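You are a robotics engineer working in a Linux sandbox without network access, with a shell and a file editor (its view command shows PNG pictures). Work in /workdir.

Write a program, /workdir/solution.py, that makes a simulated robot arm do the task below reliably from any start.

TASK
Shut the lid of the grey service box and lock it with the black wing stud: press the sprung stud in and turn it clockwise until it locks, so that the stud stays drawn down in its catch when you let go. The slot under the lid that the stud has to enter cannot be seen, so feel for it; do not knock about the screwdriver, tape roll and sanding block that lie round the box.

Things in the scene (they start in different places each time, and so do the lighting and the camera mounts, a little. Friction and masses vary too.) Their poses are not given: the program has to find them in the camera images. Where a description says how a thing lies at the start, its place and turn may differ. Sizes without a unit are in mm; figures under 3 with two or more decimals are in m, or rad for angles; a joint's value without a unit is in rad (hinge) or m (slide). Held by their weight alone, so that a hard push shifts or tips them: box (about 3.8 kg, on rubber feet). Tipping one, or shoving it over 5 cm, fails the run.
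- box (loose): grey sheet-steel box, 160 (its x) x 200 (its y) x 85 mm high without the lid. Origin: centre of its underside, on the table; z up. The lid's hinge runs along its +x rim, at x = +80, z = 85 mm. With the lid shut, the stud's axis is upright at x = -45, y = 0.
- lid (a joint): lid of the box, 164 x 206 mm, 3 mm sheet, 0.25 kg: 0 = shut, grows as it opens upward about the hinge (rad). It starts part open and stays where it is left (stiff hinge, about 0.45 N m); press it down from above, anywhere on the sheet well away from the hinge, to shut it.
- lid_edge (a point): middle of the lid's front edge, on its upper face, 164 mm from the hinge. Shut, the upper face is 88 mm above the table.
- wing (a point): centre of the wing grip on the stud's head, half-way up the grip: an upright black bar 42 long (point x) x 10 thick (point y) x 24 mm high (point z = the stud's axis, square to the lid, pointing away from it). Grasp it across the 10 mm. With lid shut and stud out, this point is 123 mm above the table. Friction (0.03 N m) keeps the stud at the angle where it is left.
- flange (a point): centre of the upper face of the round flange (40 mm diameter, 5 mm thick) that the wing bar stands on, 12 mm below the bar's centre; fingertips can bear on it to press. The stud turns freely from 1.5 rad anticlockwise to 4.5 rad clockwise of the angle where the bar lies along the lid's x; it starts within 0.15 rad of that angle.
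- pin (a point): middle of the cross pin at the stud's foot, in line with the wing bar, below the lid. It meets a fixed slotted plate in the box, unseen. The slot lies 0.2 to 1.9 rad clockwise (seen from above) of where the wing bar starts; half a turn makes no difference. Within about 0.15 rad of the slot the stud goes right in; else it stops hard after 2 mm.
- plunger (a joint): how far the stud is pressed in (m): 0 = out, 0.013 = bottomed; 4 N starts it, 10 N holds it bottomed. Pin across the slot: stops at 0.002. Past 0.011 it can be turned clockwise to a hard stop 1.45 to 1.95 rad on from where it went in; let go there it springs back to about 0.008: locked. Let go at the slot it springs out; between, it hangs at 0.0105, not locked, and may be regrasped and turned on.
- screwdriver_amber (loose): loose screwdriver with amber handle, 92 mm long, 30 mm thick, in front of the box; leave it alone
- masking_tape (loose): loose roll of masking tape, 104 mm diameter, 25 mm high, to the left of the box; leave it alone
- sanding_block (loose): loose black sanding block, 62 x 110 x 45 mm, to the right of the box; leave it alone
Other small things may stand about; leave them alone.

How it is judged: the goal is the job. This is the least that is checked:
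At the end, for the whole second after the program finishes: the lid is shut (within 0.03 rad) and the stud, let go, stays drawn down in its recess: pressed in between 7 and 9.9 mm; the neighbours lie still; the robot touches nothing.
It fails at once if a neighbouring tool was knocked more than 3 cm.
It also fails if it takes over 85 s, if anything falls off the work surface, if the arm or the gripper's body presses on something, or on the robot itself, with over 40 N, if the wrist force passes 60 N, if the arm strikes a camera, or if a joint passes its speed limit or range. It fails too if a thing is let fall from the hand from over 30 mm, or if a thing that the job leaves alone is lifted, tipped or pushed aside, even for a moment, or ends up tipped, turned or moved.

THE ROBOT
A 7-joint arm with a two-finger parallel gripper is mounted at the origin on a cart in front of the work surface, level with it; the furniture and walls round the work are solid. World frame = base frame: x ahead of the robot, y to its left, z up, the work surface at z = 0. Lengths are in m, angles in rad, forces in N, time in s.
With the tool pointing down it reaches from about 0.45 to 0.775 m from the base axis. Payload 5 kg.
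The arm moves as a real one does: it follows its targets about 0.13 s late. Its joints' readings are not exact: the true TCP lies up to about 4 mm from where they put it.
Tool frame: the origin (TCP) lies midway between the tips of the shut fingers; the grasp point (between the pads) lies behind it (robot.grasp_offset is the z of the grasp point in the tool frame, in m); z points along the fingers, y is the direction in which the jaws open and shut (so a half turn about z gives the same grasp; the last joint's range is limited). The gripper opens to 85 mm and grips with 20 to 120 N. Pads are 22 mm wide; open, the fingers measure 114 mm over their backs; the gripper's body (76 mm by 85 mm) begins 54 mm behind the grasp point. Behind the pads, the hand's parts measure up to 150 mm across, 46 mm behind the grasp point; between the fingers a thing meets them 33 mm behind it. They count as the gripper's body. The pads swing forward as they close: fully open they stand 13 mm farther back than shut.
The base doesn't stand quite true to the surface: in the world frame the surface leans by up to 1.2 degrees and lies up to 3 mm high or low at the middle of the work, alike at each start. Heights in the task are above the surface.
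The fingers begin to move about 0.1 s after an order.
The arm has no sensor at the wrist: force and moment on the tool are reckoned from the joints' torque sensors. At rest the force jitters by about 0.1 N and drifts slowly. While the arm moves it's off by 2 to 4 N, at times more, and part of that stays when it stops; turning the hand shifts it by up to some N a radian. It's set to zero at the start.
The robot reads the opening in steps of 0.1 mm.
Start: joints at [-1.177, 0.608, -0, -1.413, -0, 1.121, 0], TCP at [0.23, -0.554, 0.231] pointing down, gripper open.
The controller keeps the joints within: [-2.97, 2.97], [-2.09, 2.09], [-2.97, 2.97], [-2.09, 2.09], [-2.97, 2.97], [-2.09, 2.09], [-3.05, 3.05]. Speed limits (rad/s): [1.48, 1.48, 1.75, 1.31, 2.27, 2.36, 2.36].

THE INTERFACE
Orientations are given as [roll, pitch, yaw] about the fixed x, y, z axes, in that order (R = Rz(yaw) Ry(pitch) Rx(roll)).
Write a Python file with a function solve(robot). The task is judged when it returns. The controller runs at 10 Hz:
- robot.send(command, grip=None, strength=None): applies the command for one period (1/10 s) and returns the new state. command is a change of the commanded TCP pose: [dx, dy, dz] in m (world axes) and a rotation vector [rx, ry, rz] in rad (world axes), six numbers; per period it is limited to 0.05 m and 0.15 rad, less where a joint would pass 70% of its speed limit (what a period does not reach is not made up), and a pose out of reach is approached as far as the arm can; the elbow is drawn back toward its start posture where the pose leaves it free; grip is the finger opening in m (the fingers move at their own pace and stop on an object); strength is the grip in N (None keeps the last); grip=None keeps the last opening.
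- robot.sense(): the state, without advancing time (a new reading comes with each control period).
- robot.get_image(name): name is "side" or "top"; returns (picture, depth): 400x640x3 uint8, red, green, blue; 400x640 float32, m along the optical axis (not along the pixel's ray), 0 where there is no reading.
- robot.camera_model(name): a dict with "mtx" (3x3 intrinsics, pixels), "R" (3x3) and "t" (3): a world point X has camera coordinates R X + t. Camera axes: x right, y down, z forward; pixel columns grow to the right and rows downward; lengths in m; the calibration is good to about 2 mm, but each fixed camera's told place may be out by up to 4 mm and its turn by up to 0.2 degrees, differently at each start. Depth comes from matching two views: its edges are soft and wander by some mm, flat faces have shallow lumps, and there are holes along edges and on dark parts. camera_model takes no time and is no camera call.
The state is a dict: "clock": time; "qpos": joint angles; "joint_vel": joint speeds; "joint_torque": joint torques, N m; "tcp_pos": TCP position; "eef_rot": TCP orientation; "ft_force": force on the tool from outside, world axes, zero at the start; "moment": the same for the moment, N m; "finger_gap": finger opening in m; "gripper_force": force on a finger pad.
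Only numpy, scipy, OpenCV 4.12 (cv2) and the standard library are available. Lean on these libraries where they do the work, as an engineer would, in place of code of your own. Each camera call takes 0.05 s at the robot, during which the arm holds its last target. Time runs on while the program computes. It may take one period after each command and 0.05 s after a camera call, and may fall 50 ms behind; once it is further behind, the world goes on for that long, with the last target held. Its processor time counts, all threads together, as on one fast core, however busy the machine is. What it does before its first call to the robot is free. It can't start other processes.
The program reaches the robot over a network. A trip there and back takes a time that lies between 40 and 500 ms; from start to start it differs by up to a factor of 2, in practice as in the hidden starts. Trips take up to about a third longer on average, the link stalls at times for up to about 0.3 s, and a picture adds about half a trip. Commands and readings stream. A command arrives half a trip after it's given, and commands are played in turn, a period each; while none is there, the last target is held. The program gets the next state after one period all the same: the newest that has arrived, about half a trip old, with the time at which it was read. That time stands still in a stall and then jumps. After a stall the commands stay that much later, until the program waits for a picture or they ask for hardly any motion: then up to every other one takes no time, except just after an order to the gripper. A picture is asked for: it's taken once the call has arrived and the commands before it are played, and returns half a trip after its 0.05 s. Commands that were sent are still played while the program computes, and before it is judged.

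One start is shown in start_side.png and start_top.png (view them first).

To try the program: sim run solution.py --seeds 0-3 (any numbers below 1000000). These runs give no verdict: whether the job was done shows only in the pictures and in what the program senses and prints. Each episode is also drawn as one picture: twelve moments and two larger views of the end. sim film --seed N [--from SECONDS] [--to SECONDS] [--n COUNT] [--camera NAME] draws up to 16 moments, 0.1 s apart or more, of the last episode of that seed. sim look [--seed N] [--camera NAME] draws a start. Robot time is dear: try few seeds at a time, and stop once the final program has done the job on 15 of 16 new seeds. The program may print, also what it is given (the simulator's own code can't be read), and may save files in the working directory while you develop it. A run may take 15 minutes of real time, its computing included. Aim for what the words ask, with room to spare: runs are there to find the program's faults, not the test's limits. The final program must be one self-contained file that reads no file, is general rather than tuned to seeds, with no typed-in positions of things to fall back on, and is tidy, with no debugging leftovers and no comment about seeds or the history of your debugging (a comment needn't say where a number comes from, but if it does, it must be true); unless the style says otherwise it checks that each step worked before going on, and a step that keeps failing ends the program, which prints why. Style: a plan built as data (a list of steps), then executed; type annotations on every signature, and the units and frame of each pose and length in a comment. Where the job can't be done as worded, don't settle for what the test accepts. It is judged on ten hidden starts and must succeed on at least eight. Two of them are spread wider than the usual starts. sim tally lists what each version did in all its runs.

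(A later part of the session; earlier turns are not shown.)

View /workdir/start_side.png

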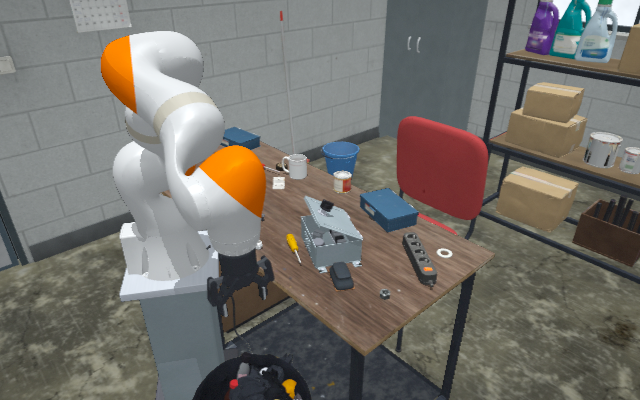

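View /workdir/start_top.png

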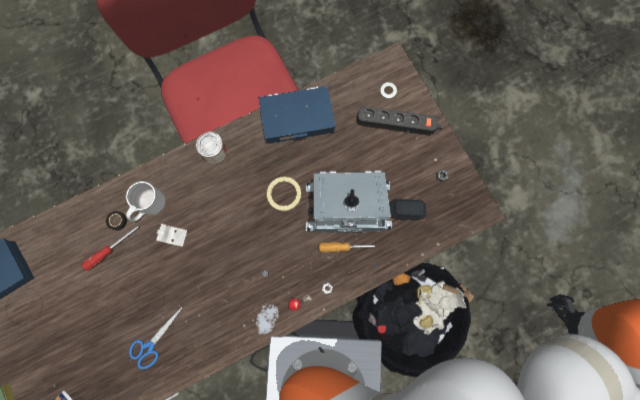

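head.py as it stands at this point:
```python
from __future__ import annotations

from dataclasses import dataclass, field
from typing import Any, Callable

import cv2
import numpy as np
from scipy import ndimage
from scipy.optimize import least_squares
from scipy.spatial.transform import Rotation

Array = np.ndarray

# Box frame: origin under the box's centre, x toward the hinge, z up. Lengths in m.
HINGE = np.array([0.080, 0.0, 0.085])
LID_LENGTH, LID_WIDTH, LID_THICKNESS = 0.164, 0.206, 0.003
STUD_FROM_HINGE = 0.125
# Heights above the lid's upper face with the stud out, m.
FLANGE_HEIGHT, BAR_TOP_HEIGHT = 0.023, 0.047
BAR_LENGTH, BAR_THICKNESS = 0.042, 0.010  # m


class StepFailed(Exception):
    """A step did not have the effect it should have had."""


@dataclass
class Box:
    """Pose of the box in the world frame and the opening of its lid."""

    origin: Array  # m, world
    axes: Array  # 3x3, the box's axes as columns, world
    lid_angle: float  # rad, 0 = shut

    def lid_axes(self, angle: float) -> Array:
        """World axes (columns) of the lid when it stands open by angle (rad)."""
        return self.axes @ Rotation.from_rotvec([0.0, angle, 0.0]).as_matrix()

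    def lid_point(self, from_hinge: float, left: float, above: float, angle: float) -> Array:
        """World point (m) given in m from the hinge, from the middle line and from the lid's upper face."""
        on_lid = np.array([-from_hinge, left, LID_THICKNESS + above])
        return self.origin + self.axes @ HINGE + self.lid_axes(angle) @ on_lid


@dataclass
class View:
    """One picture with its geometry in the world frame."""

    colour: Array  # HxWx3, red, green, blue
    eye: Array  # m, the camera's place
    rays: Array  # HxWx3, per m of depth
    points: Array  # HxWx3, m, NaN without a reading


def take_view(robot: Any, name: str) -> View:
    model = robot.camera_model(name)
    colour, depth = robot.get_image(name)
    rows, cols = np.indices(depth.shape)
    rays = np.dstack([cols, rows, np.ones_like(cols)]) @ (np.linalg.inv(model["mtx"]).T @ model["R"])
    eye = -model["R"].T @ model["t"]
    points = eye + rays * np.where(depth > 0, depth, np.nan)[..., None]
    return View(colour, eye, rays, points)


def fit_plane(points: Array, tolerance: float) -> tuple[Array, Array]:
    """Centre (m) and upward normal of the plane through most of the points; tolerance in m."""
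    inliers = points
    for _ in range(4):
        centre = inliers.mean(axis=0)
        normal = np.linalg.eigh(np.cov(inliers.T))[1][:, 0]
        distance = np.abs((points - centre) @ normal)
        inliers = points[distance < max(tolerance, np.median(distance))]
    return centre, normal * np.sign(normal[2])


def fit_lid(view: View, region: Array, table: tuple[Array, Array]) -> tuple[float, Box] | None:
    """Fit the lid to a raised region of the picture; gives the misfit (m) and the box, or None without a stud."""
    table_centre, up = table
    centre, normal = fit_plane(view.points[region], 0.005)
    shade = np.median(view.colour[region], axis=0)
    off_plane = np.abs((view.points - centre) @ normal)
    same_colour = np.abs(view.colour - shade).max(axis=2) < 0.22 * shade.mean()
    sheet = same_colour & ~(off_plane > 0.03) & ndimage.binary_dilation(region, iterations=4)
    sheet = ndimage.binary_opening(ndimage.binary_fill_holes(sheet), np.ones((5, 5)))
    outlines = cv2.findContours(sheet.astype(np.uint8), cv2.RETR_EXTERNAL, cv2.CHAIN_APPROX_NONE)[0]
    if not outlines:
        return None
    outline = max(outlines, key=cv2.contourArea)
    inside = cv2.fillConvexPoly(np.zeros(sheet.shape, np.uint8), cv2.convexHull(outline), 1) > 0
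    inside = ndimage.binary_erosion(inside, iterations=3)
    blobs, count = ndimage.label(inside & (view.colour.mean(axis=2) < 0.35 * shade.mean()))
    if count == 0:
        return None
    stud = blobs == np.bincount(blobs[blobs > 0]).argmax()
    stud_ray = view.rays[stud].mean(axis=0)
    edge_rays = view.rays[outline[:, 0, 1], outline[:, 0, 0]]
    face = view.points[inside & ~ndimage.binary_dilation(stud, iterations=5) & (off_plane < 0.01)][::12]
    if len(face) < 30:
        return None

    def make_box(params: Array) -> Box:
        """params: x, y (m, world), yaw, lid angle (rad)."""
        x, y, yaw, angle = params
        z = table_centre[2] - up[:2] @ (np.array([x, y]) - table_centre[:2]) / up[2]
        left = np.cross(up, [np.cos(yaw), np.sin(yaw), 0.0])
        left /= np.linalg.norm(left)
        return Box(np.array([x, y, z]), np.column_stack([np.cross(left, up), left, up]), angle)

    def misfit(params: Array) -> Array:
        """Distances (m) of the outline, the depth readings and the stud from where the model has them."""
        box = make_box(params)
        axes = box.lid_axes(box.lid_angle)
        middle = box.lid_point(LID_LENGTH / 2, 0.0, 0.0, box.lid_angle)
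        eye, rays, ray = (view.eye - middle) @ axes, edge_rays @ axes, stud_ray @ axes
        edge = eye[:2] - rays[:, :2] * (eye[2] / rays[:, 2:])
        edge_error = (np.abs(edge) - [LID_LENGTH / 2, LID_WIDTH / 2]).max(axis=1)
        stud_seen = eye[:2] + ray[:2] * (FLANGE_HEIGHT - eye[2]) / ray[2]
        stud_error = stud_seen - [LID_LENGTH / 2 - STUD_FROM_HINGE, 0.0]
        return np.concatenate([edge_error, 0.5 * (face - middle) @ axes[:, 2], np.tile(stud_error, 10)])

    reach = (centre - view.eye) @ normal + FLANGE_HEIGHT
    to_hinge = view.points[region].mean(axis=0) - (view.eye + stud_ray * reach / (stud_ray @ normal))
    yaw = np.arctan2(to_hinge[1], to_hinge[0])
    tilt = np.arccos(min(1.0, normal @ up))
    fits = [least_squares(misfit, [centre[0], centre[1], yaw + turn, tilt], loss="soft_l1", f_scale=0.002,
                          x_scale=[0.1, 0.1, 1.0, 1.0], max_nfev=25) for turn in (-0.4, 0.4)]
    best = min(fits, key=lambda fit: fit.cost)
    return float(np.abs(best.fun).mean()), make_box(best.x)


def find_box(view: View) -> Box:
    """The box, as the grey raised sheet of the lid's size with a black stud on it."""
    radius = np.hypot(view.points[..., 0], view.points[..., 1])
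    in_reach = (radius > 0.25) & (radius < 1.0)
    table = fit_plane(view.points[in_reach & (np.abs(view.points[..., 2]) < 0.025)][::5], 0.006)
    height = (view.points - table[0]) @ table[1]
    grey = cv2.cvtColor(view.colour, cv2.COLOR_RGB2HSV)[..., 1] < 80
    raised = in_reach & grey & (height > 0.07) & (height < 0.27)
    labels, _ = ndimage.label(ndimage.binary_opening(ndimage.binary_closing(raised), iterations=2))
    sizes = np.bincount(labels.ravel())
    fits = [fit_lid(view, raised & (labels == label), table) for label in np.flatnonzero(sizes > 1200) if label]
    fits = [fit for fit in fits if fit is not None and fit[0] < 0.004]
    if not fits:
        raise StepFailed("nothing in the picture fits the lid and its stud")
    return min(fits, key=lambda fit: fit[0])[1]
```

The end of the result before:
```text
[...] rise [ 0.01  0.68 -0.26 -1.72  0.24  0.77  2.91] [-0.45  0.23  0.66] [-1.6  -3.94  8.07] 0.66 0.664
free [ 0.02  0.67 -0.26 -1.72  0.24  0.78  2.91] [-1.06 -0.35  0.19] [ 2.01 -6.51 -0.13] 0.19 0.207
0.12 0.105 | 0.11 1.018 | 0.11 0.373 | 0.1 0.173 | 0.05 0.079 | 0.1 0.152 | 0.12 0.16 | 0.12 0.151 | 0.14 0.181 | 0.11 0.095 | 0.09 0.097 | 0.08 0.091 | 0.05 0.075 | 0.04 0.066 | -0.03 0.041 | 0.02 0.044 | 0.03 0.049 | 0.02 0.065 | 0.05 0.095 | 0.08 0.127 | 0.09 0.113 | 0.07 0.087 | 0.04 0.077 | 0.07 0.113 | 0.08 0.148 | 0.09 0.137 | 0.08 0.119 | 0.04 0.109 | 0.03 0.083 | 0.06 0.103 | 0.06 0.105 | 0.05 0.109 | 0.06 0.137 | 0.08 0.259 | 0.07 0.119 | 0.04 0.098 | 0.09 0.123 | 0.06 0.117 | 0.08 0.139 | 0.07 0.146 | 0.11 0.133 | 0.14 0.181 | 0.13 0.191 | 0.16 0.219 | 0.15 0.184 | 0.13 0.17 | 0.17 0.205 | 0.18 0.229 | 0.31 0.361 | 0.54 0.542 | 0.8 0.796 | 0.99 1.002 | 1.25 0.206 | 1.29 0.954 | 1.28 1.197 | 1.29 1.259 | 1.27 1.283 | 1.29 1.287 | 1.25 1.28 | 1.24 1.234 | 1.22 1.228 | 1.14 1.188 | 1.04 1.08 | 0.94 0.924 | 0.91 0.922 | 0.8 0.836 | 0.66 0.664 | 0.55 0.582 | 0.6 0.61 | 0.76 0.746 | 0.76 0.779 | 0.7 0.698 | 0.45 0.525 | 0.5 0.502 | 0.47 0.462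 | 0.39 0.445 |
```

```bash
cd /workdir; cat > solution.py <<'E'
"""Shut the lid of the service box and lock it with its wing stud.

The top camera gives the box's pose to a few mm. The rest is found by touch: the lid's height,
the stud's axis, the hidden slot, the stop, and at last how deep the stud stays when let go.

Units are m, rad, N, N m and s. "World" is the robot's base frame. A "height" is a world position
measured along the box's upright axis; a "yaw" is an anticlockwise turn about that axis.
"""
from __future__ import annotations

from collections import Counter
from dataclasses import dataclass, field
from typing import Any, Callable

import cv2
import numpy as np
from scipy import ndimage
from scipy.optimize import least_squares
from scipy.spatial.transform import Rotation

Array = np.ndarray

# The box. Its frame: origin under its centre, x toward the hinge, z up.
HINGE = np.array([0.080, 0.0, 0.085])  # m, box frame
LID_LENGTH, LID_WIDTH, LID_THICKNESS = 0.164, 0.206, 0.003  # m
STUD_FROM_HINGE = 0.125  # m along the lid
FLANGE_HEIGHT, BAR_TOP_HEIGHT = 0.023, 0.047  # m above the lid's upper face, stud out
BAR_LENGTH, BAR_THICKNESS = 0.042, 0.010  # m

# How far the stud is pressed in, m.
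IN_SLOT_DEPTH = 0.005  # well past the plate, which stops it at 0.002
TURNING_DEPTH = (0.0115, 0.0165)  # where the bottom may be felt, a slip in the fingers included
LOCKED_DEPTH = (0.007, 0.0099)

# Clockwise turns of the stud, rad.
SEARCH_TURN = 2.3  # from the lid's x to beyond the farthest slot
LOCK_TURN = (1.2, 2.3)  # from where the slot was felt to where the stop may be felt

# The hand.
PRESS_FROM_HINGE, PRESS_ASIDE = 0.135, 0.060  # m on the lid: where it is pushed shut, clear of the stud
SIGHT_ERROR = 0.015  # m, allowed between where a thing is seen and where it is felt
TIP_CLEARANCE = 0.0015  # m between the fingertips and the flange in the grasp
HOVER_HEIGHT = BAR_TOP_HEIGHT + 0.015  # m above the shut lid
WIDE_GAP = 0.076  # m, lets the hand turn round the bar
GRIP = 25.0  # N
FINGER_STIFFNESS = 4000.0  # N/m, sideways, one finger touching
WRIST_RANGE = (-2.8, 2.95)  # rad, the part of the last joint's range that is used
PERIOD = 0.1  # s
DEADLINE = 76.0  # s, no new attempt starts later

# Near a contact the target leads the newest reading by no more than this. That bounds the force,
# however late the readings and commands come.
PRESS_LEAD, GAP_LEAD = 0.0007, 0.003  # m
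TURN_LEAD = 0.08  # rad


class StepFailed(Exception):
    """A step did not have the effect it should have had."""


def require(condition: bool, reason: str) -> None:
    if not condition:
        raise StepFailed(reason)


# ---------------------------------------------------------------- seeing

@dataclass
class Box:
    """Pose of the box and the opening of its lid."""

    origin: Array  # m, world
    axes: Array  # 3x3, the box's axes as columns, world
    lid_angle: float  # rad, 0 = shut

    def lid_axes(self, angle: float) -> Array:
        """World axes (columns) of the lid when it stands open by angle (rad)."""
        return self.axes @ Rotation.from_rotvec([0.0, angle, 0.0]).as_matrix()

    def lid_point(self, from_hinge: float, left: float, angle: float) -> Array:
        """World point (m) on the lid's upper face, given in m from the hinge and from the middle line."""
        return self.origin + self.axes @ HINGE + self.lid_axes(angle) @ np.array([-from_hinge, left, LID_THICKNESS])


@dataclass
class View:
    """One picture with its geometry."""

    colour: Array  # HxWx3, red, green, blue
    eye: Array  # m, world: the camera's place
    rays: Array  # HxWx3, world: each pixel's ray per m of depth
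    points: Array  # HxWx3, m, world; NaN without a reading


def take_view(robot: Any, name: str) -> View:
    model = robot.camera_model(name)
    colour, depth = robot.get_image(name)
    rows, cols = np.indices(depth.shape)
    rays = np.dstack([cols, rows, np.ones_like(cols)]) @ (np.linalg.inv(model["mtx"]).T @ model["R"])
    eye = -model["R"].T @ model["t"]
    return View(colour, eye, rays, eye + rays * np.where(depth > 0, depth, np.nan)[..., None])


def fit_plane(points: Array, tolerance: float) -> tuple[Array, Array]:
    """Centre (m, world) and upward normal of the plane through most of the points; tolerance in m."""
    inliers = points
    for _ in range(4):
        centre = inliers.mean(axis=0)
        normal = np.linalg.eigh(np.cov(inliers.T))[1][:, 0]
        distance = np.abs((points - centre) @ normal)
        inliers = points[distance < max(tolerance, np.median(distance))]
    return centre, normal * np.sign(normal[2])


def fit_lid(view: View, region: Array, table: tuple[Array, Array]) -> tuple[float, Box] | None:
    """Fit the lid to a raised region (pixel mask). Gives the mean misfit (m) and the box; None if no stud shows."""
    table_centre, up = table
    centre, normal = fit_plane(view.points[region], 0.005)
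    off_plane = np.abs((view.points - centre) @ normal)  # m
    shade = np.median(view.colour[region], axis=0)
    # Colour gives the sharp outline; depth fills in the parts that lie in shadow.
    same_colour = np.abs(view.colour - shade).max(axis=2) < 0.22 * shade.mean()
    sheet = same_colour & ~(off_plane > 0.03) & ndimage.binary_dilation(region, iterations=4)
    sheet |= ndimage.binary_erosion(region, iterations=2) & (off_plane < 0.008)
    sheet = ndimage.binary_opening(ndimage.binary_fill_holes(sheet), np.ones((5, 5)))
    outlines = cv2.findContours(sheet.astype(np.uint8), cv2.RETR_EXTERNAL, cv2.CHAIN_APPROX_NONE)[0]
    if not outlines:
        return None
    outline = max(outlines, key=cv2.contourArea)
    inside = cv2.fillConvexPoly(np.zeros(sheet.shape, np.uint8), cv2.convexHull(outline), 1) > 0
    inside = ndimage.binary_erosion(inside, iterations=3)
    blobs, count = ndimage.label(inside & (view.colour.mean(axis=2) < 0.35 * shade.mean()))
    face = view.points[inside & (blobs == 0) & (off_plane < 0.008)][::12]
    if count == 0 or len(face) < 30:
        return None
    stud_ray = view.rays[blobs == np.bincount(blobs[blobs > 0]).argmax()].mean(axis=0)
    edge_rays = view.rays[outline[:, 0, 1], outline[:, 0, 0]]

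    def make_box(params: Array) -> Box:
        """The box standing on the table; params are x, y (m, world), yaw and lid angle (rad)."""
        x, y, yaw, angle = params
        z = table_centre[2] - up[:2] @ (params[:2] - table_centre[:2]) / up[2]
        left = np.cross(up, [np.cos(yaw), np.sin(yaw), 0.0])
        left /= np.linalg.norm(left)
        return Box(np.array([x, y, z]), np.column_stack([np.cross(left, up), left, up]), angle)

    def misfit(params: Array) -> Array:
        """Distances (m, lid frame) of the outline, the depth readings and the stud from the model."""
        box = make_box(params)
        axes = box.lid_axes(box.lid_angle)
        middle = box.lid_point(LID_LENGTH / 2, 0.0, box.lid_angle)
        eye, rays, ray = (view.eye - middle) @ axes, edge_rays @ axes, stud_ray @ axes
        edge = eye[:2] - rays[:, :2] * (eye[2] / rays[:, 2:])
        edge_error = (np.abs(edge) - [LID_LENGTH / 2, LID_WIDTH / 2]).max(axis=1)
        stud = eye[:2] + ray[:2] * (FLANGE_HEIGHT - eye[2]) / ray[2]
        stud_error = stud - [LID_LENGTH / 2 - STUD_FROM_HINGE, 0.0]
        return np.concatenate([edge_error, 0.5 * (face - middle) @ axes[:, 2], np.tile(stud_error, 10)])

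    # The hinge lies on the far side of the lid's middle from the stud.
    stud_depth = ((centre - view.eye) @ normal + FLANGE_HEIGHT) / (stud_ray @ normal)  # m
    to_hinge = face.mean(axis=0) - (view.eye + stud_ray * stud_depth - FLANGE_HEIGHT * normal)
    guess = np.array([*centre[:2], np.arctan2(to_hinge[1], to_hinge[0]), np.arccos(min(1.0, normal @ up))])
    fits = [least_squares(misfit, guess + [0.0, 0.0, turn, 0.0], loss="soft_l1", f_scale=0.002,
                          x_scale=[0.1, 0.1, 1.0, 1.0], max_nfev=25) for turn in (-0.3, 0.3)]
    best = min(fits, key=lambda fit: fit.cost)
    return float(np.abs(best.fun).mean()), make_box(best.x)


def find_box(view: View) -> Box:
    """The box, as the grey raised sheet of the lid's size with a black stud on it."""
    radius = np.hypot(view.points[..., 0], view.points[..., 1])  # m from the base axis
    in_reach = (radius > 0.25) & (radius < 1.0)
    on_table = view.points[in_reach & (np.abs(view.points[..., 2]) < 0.025)]
    require(len(on_table) > 1000, "the work surface does not show in the picture")
    table = fit_plane(on_table[::5], 0.006)
    height = (view.points - table[0]) @ table[1]  # m above the table
    grey = cv2.cvtColor(view.colour, cv2.COLOR_RGB2HSV)[..., 1] < 80
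    raised = in_reach & grey & (height > 0.07) & (height < 0.27)
    labels, _ = ndimage.label(ndimage.binary_opening(ndimage.binary_closing(raised), iterations=2))
    large = np.flatnonzero(np.bincount(labels.ravel()) > 1200)
    fits = [fit_lid(view, raised & (labels == label), table) for label in large if label]
    fits = [fit for fit in fits if fit is not None and fit[0] < 0.005]
    require(bool(fits), "nothing in the picture fits the lid and its stud")
    return min(fits, key=lambda fit: fit[0])[1]


# ---------------------------------------------------------------- moving and feeling

class Arm:
    """The arm with its tool pointing down the axis `up`; keeps the target that the controller holds."""

    def __init__(self, robot: Any) -> None:
        self.robot = robot
        self.state = robot.sense()
        self.up = np.array([0.0, 0.0, 1.0])  # world
        self.target = np.array(self.state["tcp_pos"])  # m, world
        self.rotation = self.sensed_rotation  # the target's orientation, world
        self.yaw = float(self.state["eef_rot"][2])  # rad, the target's, not wrapped
        self.force_zero = np.zeros(3)  # N, world

    @property
    def sensed_rotation(self) -> Rotation:
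        return Rotation.from_euler("xyz", self.state["eef_rot"])

    @property
    def sensed_yaw(self) -> float:
        """rad, not wrapped."""
        return self.yaw + float((self.sensed_rotation * self.rotation.inv()).as_rotvec() @ self.up)

    @property
    def height(self) -> float:
        """m, of the TCP as sensed."""
        return float(self.state["tcp_pos"] @ self.up)

    @property
    def force(self) -> Array:
        """N, world: force on the tool since the last tare."""
        return self.state["ft_force"] - self.force_zero

    @property
    def load(self) -> float:
        """N with which the tool presses down."""
        return float(self.force @ self.up)

    @property
    def torque(self) -> float:
        """N m against a clockwise turn, with an offset that drifts."""
        return float(self.state["moment"] @ self.up)

    def at_height(self, height: float) -> Array:
        """The target (m, world) shifted along the axis to a height (m)."""
        return self.target + self.up * (height - self.target @ self.up)

    def step(self, target: Array | None = None, yaw: float | None = None, gap: float | None = None) -> None:
        """One period toward a target (m, world), yaw (rad) and finger gap (m); None keeps the last."""
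        target = self.target if target is None else target
        yaw = self.yaw if yaw is None else yaw
        lean = Rotation.from_rotvec(np.cross([0.0, 0.0, 1.0], self.up))
        rotation = lean * Rotation.from_euler("xyz", [np.pi, 0.0, yaw])
        command = np.concatenate([target - self.target, (rotation * self.rotation.inv()).as_rotvec()])
        self.state = self.robot.send(command, grip=gap, strength=None if gap is None else GRIP)
        self.target, self.yaw, self.rotation = target, yaw, rotation

    def settle(self) -> None:
        """Hold the target until two fresh readings show the hand and its fingers at rest."""
        start = self.state["clock"]
        for _ in range(30):
            last, last_yaw = self.state, self.sensed_yaw
            self.step()
            fresh = self.state["clock"] > max(start + 0.35, last["clock"] + 0.05)
            if (fresh and np.linalg.norm(self.state["tcp_pos"] - last["tcp_pos"]) < 0.00015
                    and abs(self.sensed_yaw - last_yaw) < 0.003
                    and abs(self.state["finger_gap"] - last["finger_gap"]) < 0.0003):
                return

    def tare(self) -> None:
        """Take the present force reading as zero; the hand must be at rest and touch nothing."""
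        self.force_zero = np.array(self.state["ft_force"])

    def set_gap(self, gap: float) -> None:
        """Bring the free fingers to a gap (m)."""
        self.step(gap=gap)
        for _ in range(20):
            if abs(self.state["finger_gap"] - gap) < 0.002:
                return
            self.step()
        raise StepFailed(f"the fingers do not reach a gap of {gap * 1000:.0f} mm")

    def glide(self, target: Array, yaw: float | None = None, speed: float = 0.15) -> None:
        """Lead the target smoothly round the base to a point (m, world) and yaw (rad); top speed in m/s."""
        def polar(point: Array, turn: float) -> Array:
            """Radius (m), bearing (rad), z (m) and yaw (rad), world."""
            return np.array([np.hypot(point[0], point[1]), np.arctan2(point[1], point[0]), point[2], turn])

        start = polar(self.target, self.yaw)
        change = polar(target, self.yaw if yaw is None else yaw) - start
        seconds = 1.5 * max(np.linalg.norm(target - self.target) / speed, abs(change[1]) / 0.8,
                            abs(change[3]) / 1.35, abs(change[3] - change[1]) / 1.35, 0.15)
        for share in np.linspace(0.0, 1.0, int(np.ceil(seconds / PERIOD)) + 1)[1:]:
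            radius, bearing, z, turn = start + change * share ** 2 * (3 - 2 * share)
            self.step(np.array([radius * np.cos(bearing), radius * np.sin(bearing), z]), turn)

    def move(self, target: Array, yaw: float | None = None, speed: float = 0.15) -> None:
        """Glide through free space and come to rest there, making up what the controller left out."""
        yaw = self.yaw if yaw is None else yaw
        for _ in range(3):
            self.glide(target, yaw, speed)
            self.settle()
            if np.linalg.norm(self.state["tcp_pos"] - target) < 0.001 and abs(self.sensed_yaw - yaw) < 0.01:
                return
            self.settle()
            self.target, self.yaw, self.rotation = np.array(self.state["tcp_pos"]), self.sensed_yaw, self.sensed_rotation
        raise StepFailed(f"the hand does not reach {np.round(target, 3)}")

    def press(self, lowest: float, load: float) -> float | None:
        """Creep down until the load (N) is met and give that height (m); None if the height lowest comes first."""
        for _ in range(250):
            if self.load > load:
                height = self.height
                self.step(self.at_height(height))
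                return height
            if self.height < lowest:
                return None
            self.step(self.at_height(max(self.target @ self.up - 0.0004, self.height - PRESS_LEAD)))
        raise StepFailed("the hand does not go down")

    def turn_clockwise(self, sink: float = 0.0) -> None:
        """One period of a careful clockwise turn, while the target sinks by so many m."""
        self.step(self.target - self.up * sink, max(self.yaw - 0.035, self.sensed_yaw - TURN_LEAD))

    def close_until(self, done: Callable[[], bool]) -> None:
        """Close the fingers slowly until done."""
        gap = self.state["finger_gap"]  # m
        for _ in range(80):
            if done():
                return
            require(self.state["finger_gap"] > BAR_THICKNESS / 2, "the fingers closed on nothing")
            gap = max(gap - 0.0013, self.state["finger_gap"] - GAP_LEAD)
            self.step(gap=gap)
        raise StepFailed("the fingers do not close")

    def grasp_centred(self, width: float) -> None:
        """Close on a fixed thing of this width (m), and shift along the jaws until it lies midway between them."""
        jaw = self.rotation.apply([0.0, 1.0, 0.0])  # world
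        for _ in range(3):
            self.tare()
            self.close_until(lambda: abs(self.force @ jaw) > 2.0 or self.state["gripper_force"] > GRIP / 2)
            gap, push = self.state["finger_gap"], self.force @ jaw  # m, N
            offset = np.sign(push) * max(gap - width, 0.0) / 2 + push / FINGER_STIFFNESS  # m along the jaws
            if abs(offset) < 0.0015:
                break
            self.step(gap=gap + 0.002)
            self.glide(self.target + jaw * offset)
            self.settle()
            if gap > width + 0.006:
                self.set_gap(width + 0.006)
                self.settle()
        else:
            raise StepFailed("the hand does not centre on the wing")
        self.step(gap=0.0)
        self.settle()
        for _ in range(20):
            if abs(self.force @ jaw) < 1.0:
                break
            self.step(self.target + jaw * (self.force @ jaw) * 2e-5)
        gap = self.state["finger_gap"]
        require(abs(gap - width) < 0.003, f"the fingers hold {gap * 1000:.1f} mm, not {width * 1000:.0f} mm")


# ---------------------------------------------------------------- the steps

@dataclass
class Job:
    """What is known so far."""

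    arm: Arm
    box: Box = field(init=False)
    stud: Array = field(init=False)  # m, world: where the stud's axis meets the shut lid's upper face
    lid_yaw: float = field(init=False)  # rad, world: the direction of the lid's x
    turn: float = 0.0  # rad, the bar's clockwise angle from the lid's x when last grasped or let go
    slot_turn: float = 0.0  # rad, the same angle where the slot was felt
    rest_depth: float = 0.0  # m, how far the stud stays in when let go
    grasp_yaw: float | None = None  # rad, the hand's yaw as it grasped the bar; None while it is not held

    def height(self, above_lid: float) -> float:
        """Height (m) of a level so many m above the shut lid."""
        return float(self.stud @ self.arm.up) + above_lid

    def grasp_height(self, depth: float) -> float:
        """Height (m) of the TCP holding the bar with the stud pressed in by depth (m)."""
        return self.height(FLANGE_HEIGHT + TIP_CLEARANCE - depth)

    def held_turn(self) -> float:
        """The held bar's clockwise angle (rad) from the lid's x."""
        return self.turn + self.grasp_yaw - self.arm.sensed_yaw

    def wrist_angle(self, yaw: float) -> float:
        """The last joint's angle (rad) with the hand over the stud at this yaw (rad)."""
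        return float(np.arctan2(self.stud[1], self.stud[0])) - yaw

    def hand_yaw(self, yaw: float, least_wrist: float) -> float:
        """The yaw (rad), changed by half turns, that puts the last joint next above least_wrist (rad)."""
        return yaw + np.pi * np.floor((self.wrist_angle(yaw) - least_wrist) / np.pi)


def locate_box(job: Job) -> str:
    job.box = box = find_box(take_view(job.arm.robot, "top"))
    job.arm.up = box.axes[:, 2]
    job.stud = box.lid_point(STUD_FROM_HINGE, 0.0, 0.0)
    job.lid_yaw = float(np.arctan2(box.axes[1, 0], box.axes[0, 0]))
    return f"stud at {np.round(job.stud, 3)} m, yaw {job.lid_yaw:.2f} rad, lid open {box.lid_angle:.2f} rad"


def shut_lid(job: Job) -> str:
    """Push the lid along its arc with the shut fingertips, beside the stud, until it meets the rim."""
    arm, box = job.arm, job.box
    aside = max((-PRESS_ASIDE, PRESS_ASIDE), key=lambda left: np.linalg.norm(box.lid_point(PRESS_FROM_HINGE, left, 0.0)))
    first, last = max(box.lid_angle, 0.0) + 0.17, SIGHT_ERROR / PRESS_FROM_HINGE  # rad
    arc = [box.lid_point(PRESS_FROM_HINGE, aside, angle)  # m, world
           for angle in np.linspace(first, last, int((first - last) / 0.03) + 2)]
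    clear = box.lid_point(LID_LENGTH, 0.0, first)[2] + HOVER_HEIGHT  # m, world z over lid and stud
    arm.step(gap=0.0)
    arm.glide(np.array([*arm.target[:2], max(clear, arm.target[2])]))
    arm.move(np.array([*arc[0][:2], clear]), job.hand_yaw(job.lid_yaw + np.pi / 2, -np.pi / 2), speed=0.5)
    arm.move(arc[0])
    arm.tare()
    for point in arc:
        arm.step(point)
        require(arm.load < 15.0, "the lid is blocked before it is shut")
    arm.settle()
    height = arm.press(job.height(-SIGHT_ERROR), load=8.0)
    require(height is not None, "the lid met no rim")
    error = height - job.height(0.0)  # m
    job.stud = job.stud + arm.up * error
    arm.glide(arm.at_height(job.height(HOVER_HEIGHT)))
    return f"rim felt {error * 1000:+.1f} mm from where it was seen"


def straddle_bar(job: Job, yaw: float) -> None:
    """Bring the wide open fingers round the bar, at a yaw (rad)."""
    arm = job.arm
    arm.set_gap(WIDE_GAP)
    if arm.target @ arm.up > job.height(FLANGE_HEIGHT + 0.01):
        arm.glide(job.stud + arm.up * HOVER_HEIGHT)
    arm.move(job.stud + arm.up * (FLANGE_HEIGHT + TIP_CLEARANCE - job.rest_depth), yaw)


def centre_on_bar(job: Job, width: float) -> str:
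    """Grasp the bar where it has this width (m), and move the stud's known place to the hand's."""
    job.arm.grasp_centred(width)
    centre = job.arm.at_height(job.height(0.0))  # m, world
    shift = np.linalg.norm(centre - job.stud)  # m
    job.stud = centre
    return f"centre corrected by {shift * 1000:.1f} mm"


def centre_lengthwise(job: Job) -> str:
    """Feel both ends of the bar, so that the hand will later turn about the stud's own axis."""
    straddle_bar(job, job.hand_yaw(job.lid_yaw + np.pi / 2, -np.pi / 2))
    return centre_on_bar(job, BAR_LENGTH)


def grasp_bar(job: Job) -> str:
    """Grasp across the bar, with the wrist wound back as far as it goes."""
    straddle_bar(job, job.hand_yaw(job.lid_yaw - job.turn, WRIST_RANGE[0]))
    job.arm.set_gap(BAR_THICKNESS + 2 * SIGHT_ERROR)
    job.arm.settle()
    report = centre_on_bar(job, BAR_THICKNESS)
    job.grasp_yaw = job.arm.yaw
    return report


def let_go(job: Job) -> str:
    """Slacken the fingers and rise, so that the spring lifts the stud as far as it can and the hand never pulls."""
    arm = job.arm
    job.turn, job.grasp_yaw = job.held_turn(), None
    arm.set_gap(BAR_THICKNESS + 0.008)
    arm.glide(arm.at_height(job.grasp_height(0.0)), speed=0.03)
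    return f"bar left at {job.turn:.2f} rad"


def feel_for_slot(job: Job) -> str:
    """Turn the stud with its pin bearing on the plate; wherever the plate seems to give, try pressing it in."""
    arm = job.arm
    bearing, giving = 13.0, 8.0  # N; the spring alone pushes back with 5 N here
    for _ in range(10):
        plate = arm.press(job.grasp_height(IN_SLOT_DEPTH), bearing)  # m
        if plate is None:
            if job.rest_depth < IN_SLOT_DEPTH:
                job.slot_turn = job.held_turn()
            return f"slot at {job.slot_turn:.2f} rad"
        arm.step(arm.at_height(plate - 0.0002))
        arm.settle()
        torque, start = arm.torque, job.held_turn()  # N m, rad
        for _ in range(200):
            arm.turn_clockwise(sink=(bearing - arm.load) * 5e-6)
            gives = arm.load < giving or arm.height < plate - 0.0008 or arm.torque > torque + 0.7
            if job.held_turn() > SEARCH_TURN or (gives and job.held_turn() > start + 0.02):
                break
        if job.held_turn() > SEARCH_TURN:
            break
    arm.glide(arm.at_height(job.grasp_height(0.0)))
    arm.glide(arm.target, max(job.grasp_yaw, arm.yaw))
    arm.settle()
    raise StepFailed("the pin found no slot")


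def rewind_wrist(job: Job) -> str:
    """If the wrist cannot make the locking turn from here, take the bar anew half a turn back."""
    still_to_turn = job.slot_turn + LOCK_TURN[1] - job.held_turn()  # rad, at most
    if job.wrist_angle(job.arm.yaw) + still_to_turn < WRIST_RANGE[1]:
        return "not needed"
    let_go(job)
    grasp_bar(job)
    return "regrasped, " + feel_for_slot(job)


def press_home(job: Job) -> str:
    """Press the stud to its bottom, then ease off so that only the spring bears on the hand."""
    arm = job.arm
    bottom = arm.press(job.grasp_height(TURNING_DEPTH[1]), load=16.0)  # m
    require(bottom is not None, "the stud met no bottom")
    depth = job.grasp_height(0.0) - bottom  # m
    require(depth > TURNING_DEPTH[0], f"the stud stuck {depth * 1000:.1f} mm in")
    arm.step(arm.at_height(bottom + 0.0004))
    arm.settle()
    return f"bottom at {depth * 1000:.1f} mm"


def turn_to_stop(job: Job) -> str:
    """Turn clockwise until the torque rises sharply, and stay lightly against the stop."""
    arm = job.arm
    torques = [arm.torque]  # N m
    while arm.torque < np.median(torques[-15:]) + 0.4:
        require(job.held_turn() - job.slot_turn < LOCK_TURN[1] and len(torques) < 200, "the stud met no stop")
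        torques.append(arm.torque)
        arm.turn_clockwise()
    arm.step(yaw=arm.sensed_yaw + 0.015)
    arm.settle()
    turned = job.held_turn() - job.slot_turn  # rad
    require(turned > LOCK_TURN[0], f"the stud jammed {turned:.2f} rad from the slot")
    return f"stop {turned:.2f} rad from the slot"


def feel_rest_depth(job: Job) -> None:
    """Touch the top of the free bar, too lightly to overcome the spring, to learn how far in the stud stays."""
    arm = job.arm
    start = BAR_TOP_HEIGHT + 0.003  # m above the lid
    arm.glide(job.stud + arm.up * (start + 0.003))
    arm.settle()
    arm.set_gap(0.0)
    arm.move(job.stud + arm.up * start)
    arm.tare()
    top = arm.press(job.height(BAR_TOP_HEIGHT - TURNING_DEPTH[1]), load=3.0)  # m
    arm.glide(job.stud + arm.up * HOVER_HEIGHT)
    require(top is not None, "the bar is not under the fingertips")
    job.rest_depth = max(job.height(BAR_TOP_HEIGHT) - top, 0.0)


def check_lock(job: Job) -> str:
    feel_rest_depth(job)
    report = f"the stud stays {job.rest_depth * 1000:.1f} mm in"
    require(LOCKED_DEPTH[0] < job.rest_depth < LOCKED_DEPTH[1], report + ": not locked")
    return report


def withdraw(job: Job) -> str:
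    """Let go of whatever the fingers hold and rise clear."""
    arm = job.arm
    if job.grasp_yaw is not None:
        let_go(job)
    if arm.state["gripper_force"] > GRIP / 2 and arm.state["finger_gap"] > BAR_THICKNESS / 2:
        arm.set_gap(WIDE_GAP)
    arm.move(arm.target + arm.up * 0.05)
    return "hand clear"


def take_stock(job: Job) -> None:
    """After a failure with the bar in hand: let go and find out where the stud stays."""
    if job.grasp_yaw is not None:
        let_go(job)
        feel_rest_depth(job)


# ---------------------------------------------------------------- the plan

@dataclass(frozen=True)
class Step:
    name: str
    action: Callable[[Job], str]  # reports what it found, or raises StepFailed
    resume_at: str | None = None  # the step to go back to after a failure; None repeats this one
    attempts: int = 2


PLAN = [
    Step("find the box", locate_box, attempts=4),
    Step("shut the lid", shut_lid),
    Step("centre on the stud", centre_lengthwise),
    Step("grasp the wing", grasp_bar),
    Step("feel for the slot", feel_for_slot, resume_at="grasp the wing"),
    Step("rewind the wrist", rewind_wrist, resume_at="grasp the wing"),
    Step("press the stud home", press_home, resume_at="grasp the wing"),
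    Step("turn to the stop", turn_to_stop, resume_at="grasp the wing"),
    Step("let go", let_go, attempts=1),
    Step("check the lock", check_lock, resume_at="grasp the wing"),
]


def execute(plan: list[Step], job: Job) -> None:
    """Run the steps in turn; raises StepFailed when one keeps failing."""
    names = [step.name for step in plan]
    failures: Counter[str] = Counter()
    index = 0
    while index < len(plan):
        step = plan[index]
        try:
            report = step.action(job)
        except StepFailed as failure:
            failures[step.name] += 1
            if failures[step.name] >= step.attempts or job.arm.state["clock"] > DEADLINE:
                raise StepFailed(f"{step.name}: {failure}") from failure
            print(f"{job.arm.state['clock']:5.1f} s  {step.name} failed, trying again: {failure}")
            take_stock(job)
            index = names.index(step.resume_at or step.name)
        else:
            print(f"{job.arm.state['clock']:5.1f} s  {step.name}: {report}")
            index += 1


def solve(robot: Any) -> None:
    job = Job(Arm(robot))
    try:
        try:
            execute(PLAN, job)
        finally:
            withdraw(job)
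        print("Done: the lid is shut and the stud is locked.")
    except StepFailed as failure:
        print(f"Stopped: {failure}")
E
cat > wrap.py <<'E'

import pickle,glob,sys
_solve=solve
class _Proxy:
    def __init__(s,r): s.r=r; s.log=[]; s.cam={}; s.cmd=r.sense()['tcp_pos'].copy(); s.yaw=r.sense()['eef_rot'][2]
    def sense(s): return s.r.sense()
    def camera_model(s,n): return s.r.camera_model(n)
    def get_image(s,n):
        o=s.r.get_image(n); s.cam.setdefault(n,dict(model=s.r.camera_model(n),imgs=[]))['imgs'].append(o); return o
    def send(s,c,grip=None,strength=None):
        st=s.r.send(c,grip=grip,strength=strength); s.cmd=s.cmd+c[:3]; s.yaw+=c[5]
        f=sys._getframe(2); t=[]
        while f and f.f_code.co_name not in('execute','solve'): t.append(f.f_code.co_name); f=f.f_back
        s.log.append(dict(st,cmd=s.cmd,yaw=s.yaw,tag=t[-1],sub=t[0])); return st
def solve(robot):
    p=_Proxy(robot)
    try: _solve(p)
    finally:
        k=int(abs(p.cam['top']['model']['t'][0])*1e6); print('log',k)
        pickle.dump(p.log,open(f'data/log_{k}.pkl','wb')); pickle.dump(p.cam,open(f'data/c_{k}.pkl','wb'))
E
sed -i 's/{s\[.tag.\]\[:6\]:6}/{s["tag"][:9]:9} {s["sub"][:6]:6}/' show.py
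cat solution.py wrap.py > dev.py; sim run dev.py --seeds 0-1
```

```text
seed 0: stopped at 85.00 s: out of time (85.0 s, 0.22 s of it while the program computed)
  peaks (forces smoothed over 0.04 s; joint_speed as a share of its limit): {'wrist_N': 20.33, 'joint_speed': 0.52}
  printed:
      0.0 s  find the box: stud at [ 0.523 -0.089  0.089] m, yaw -0.03 rad, lid open 0.51 rad
     16.6 s  shut the lid: rim felt -3.8 mm from where it was seen
     25.4 s  centre on the stud: centre corrected by 4.1 mm
     34.9 s  grasp the wing: centre corrected by 0.9 mm
     46.1 s  feel for the slot: slot at 1.18 rad
     61.0 s  rewind the wrist: regrasped, slot at 1.18 rad
     67.0 s  press the stud home: bottom at 13.4 mm
     76.8 s  turn to the stop: stop 1.93 rad from the slot
     77.8 s  let go: bar left at 3.11 rad
    log 33677
seed 1: ran (78.7 s, 0.62 s of it while the program computed)
  peaks (forces smoothed over 0.04 s; joint_speed as a share of its limit): {'wrist_N': 23.94, 'joint_speed': 0.48}
  printed:
      0.0 s  find the box: stud at [0.441 0.058 0.079] m, yaw 0.75 rad, lid open 0.26 rad
     11.7 s  shut the lid: rim felt +6.8 mm from where it was seen
     19.4 s  centre on the stud: centre corrected by 1.7 mm
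     27.8 s  grasp the wing: centre corrected by 6.8 mm
     37.0 s  feel for the slot: slot at 1.34 rad
     50.5 s  rewind the wrist: regrasped, slot at 1.34 rad
     56.8 s  press the stud home: bottom at 13.5 mm
     66.3 s  turn to the stop: stop 1.86 rad from the slot
     67.5 s  let go: bar left at 3.20 rad
     76.2 s  check the lock: the stud stays 8.3 mm in
    Done: the lid is shut and the stud is locked.
    log 21816
seed 0 drawn, picture: /workdir/pics/film_9_0.png
seed 1 drawn, picture: /workdir/pics/film_9_1.png
2 run
```

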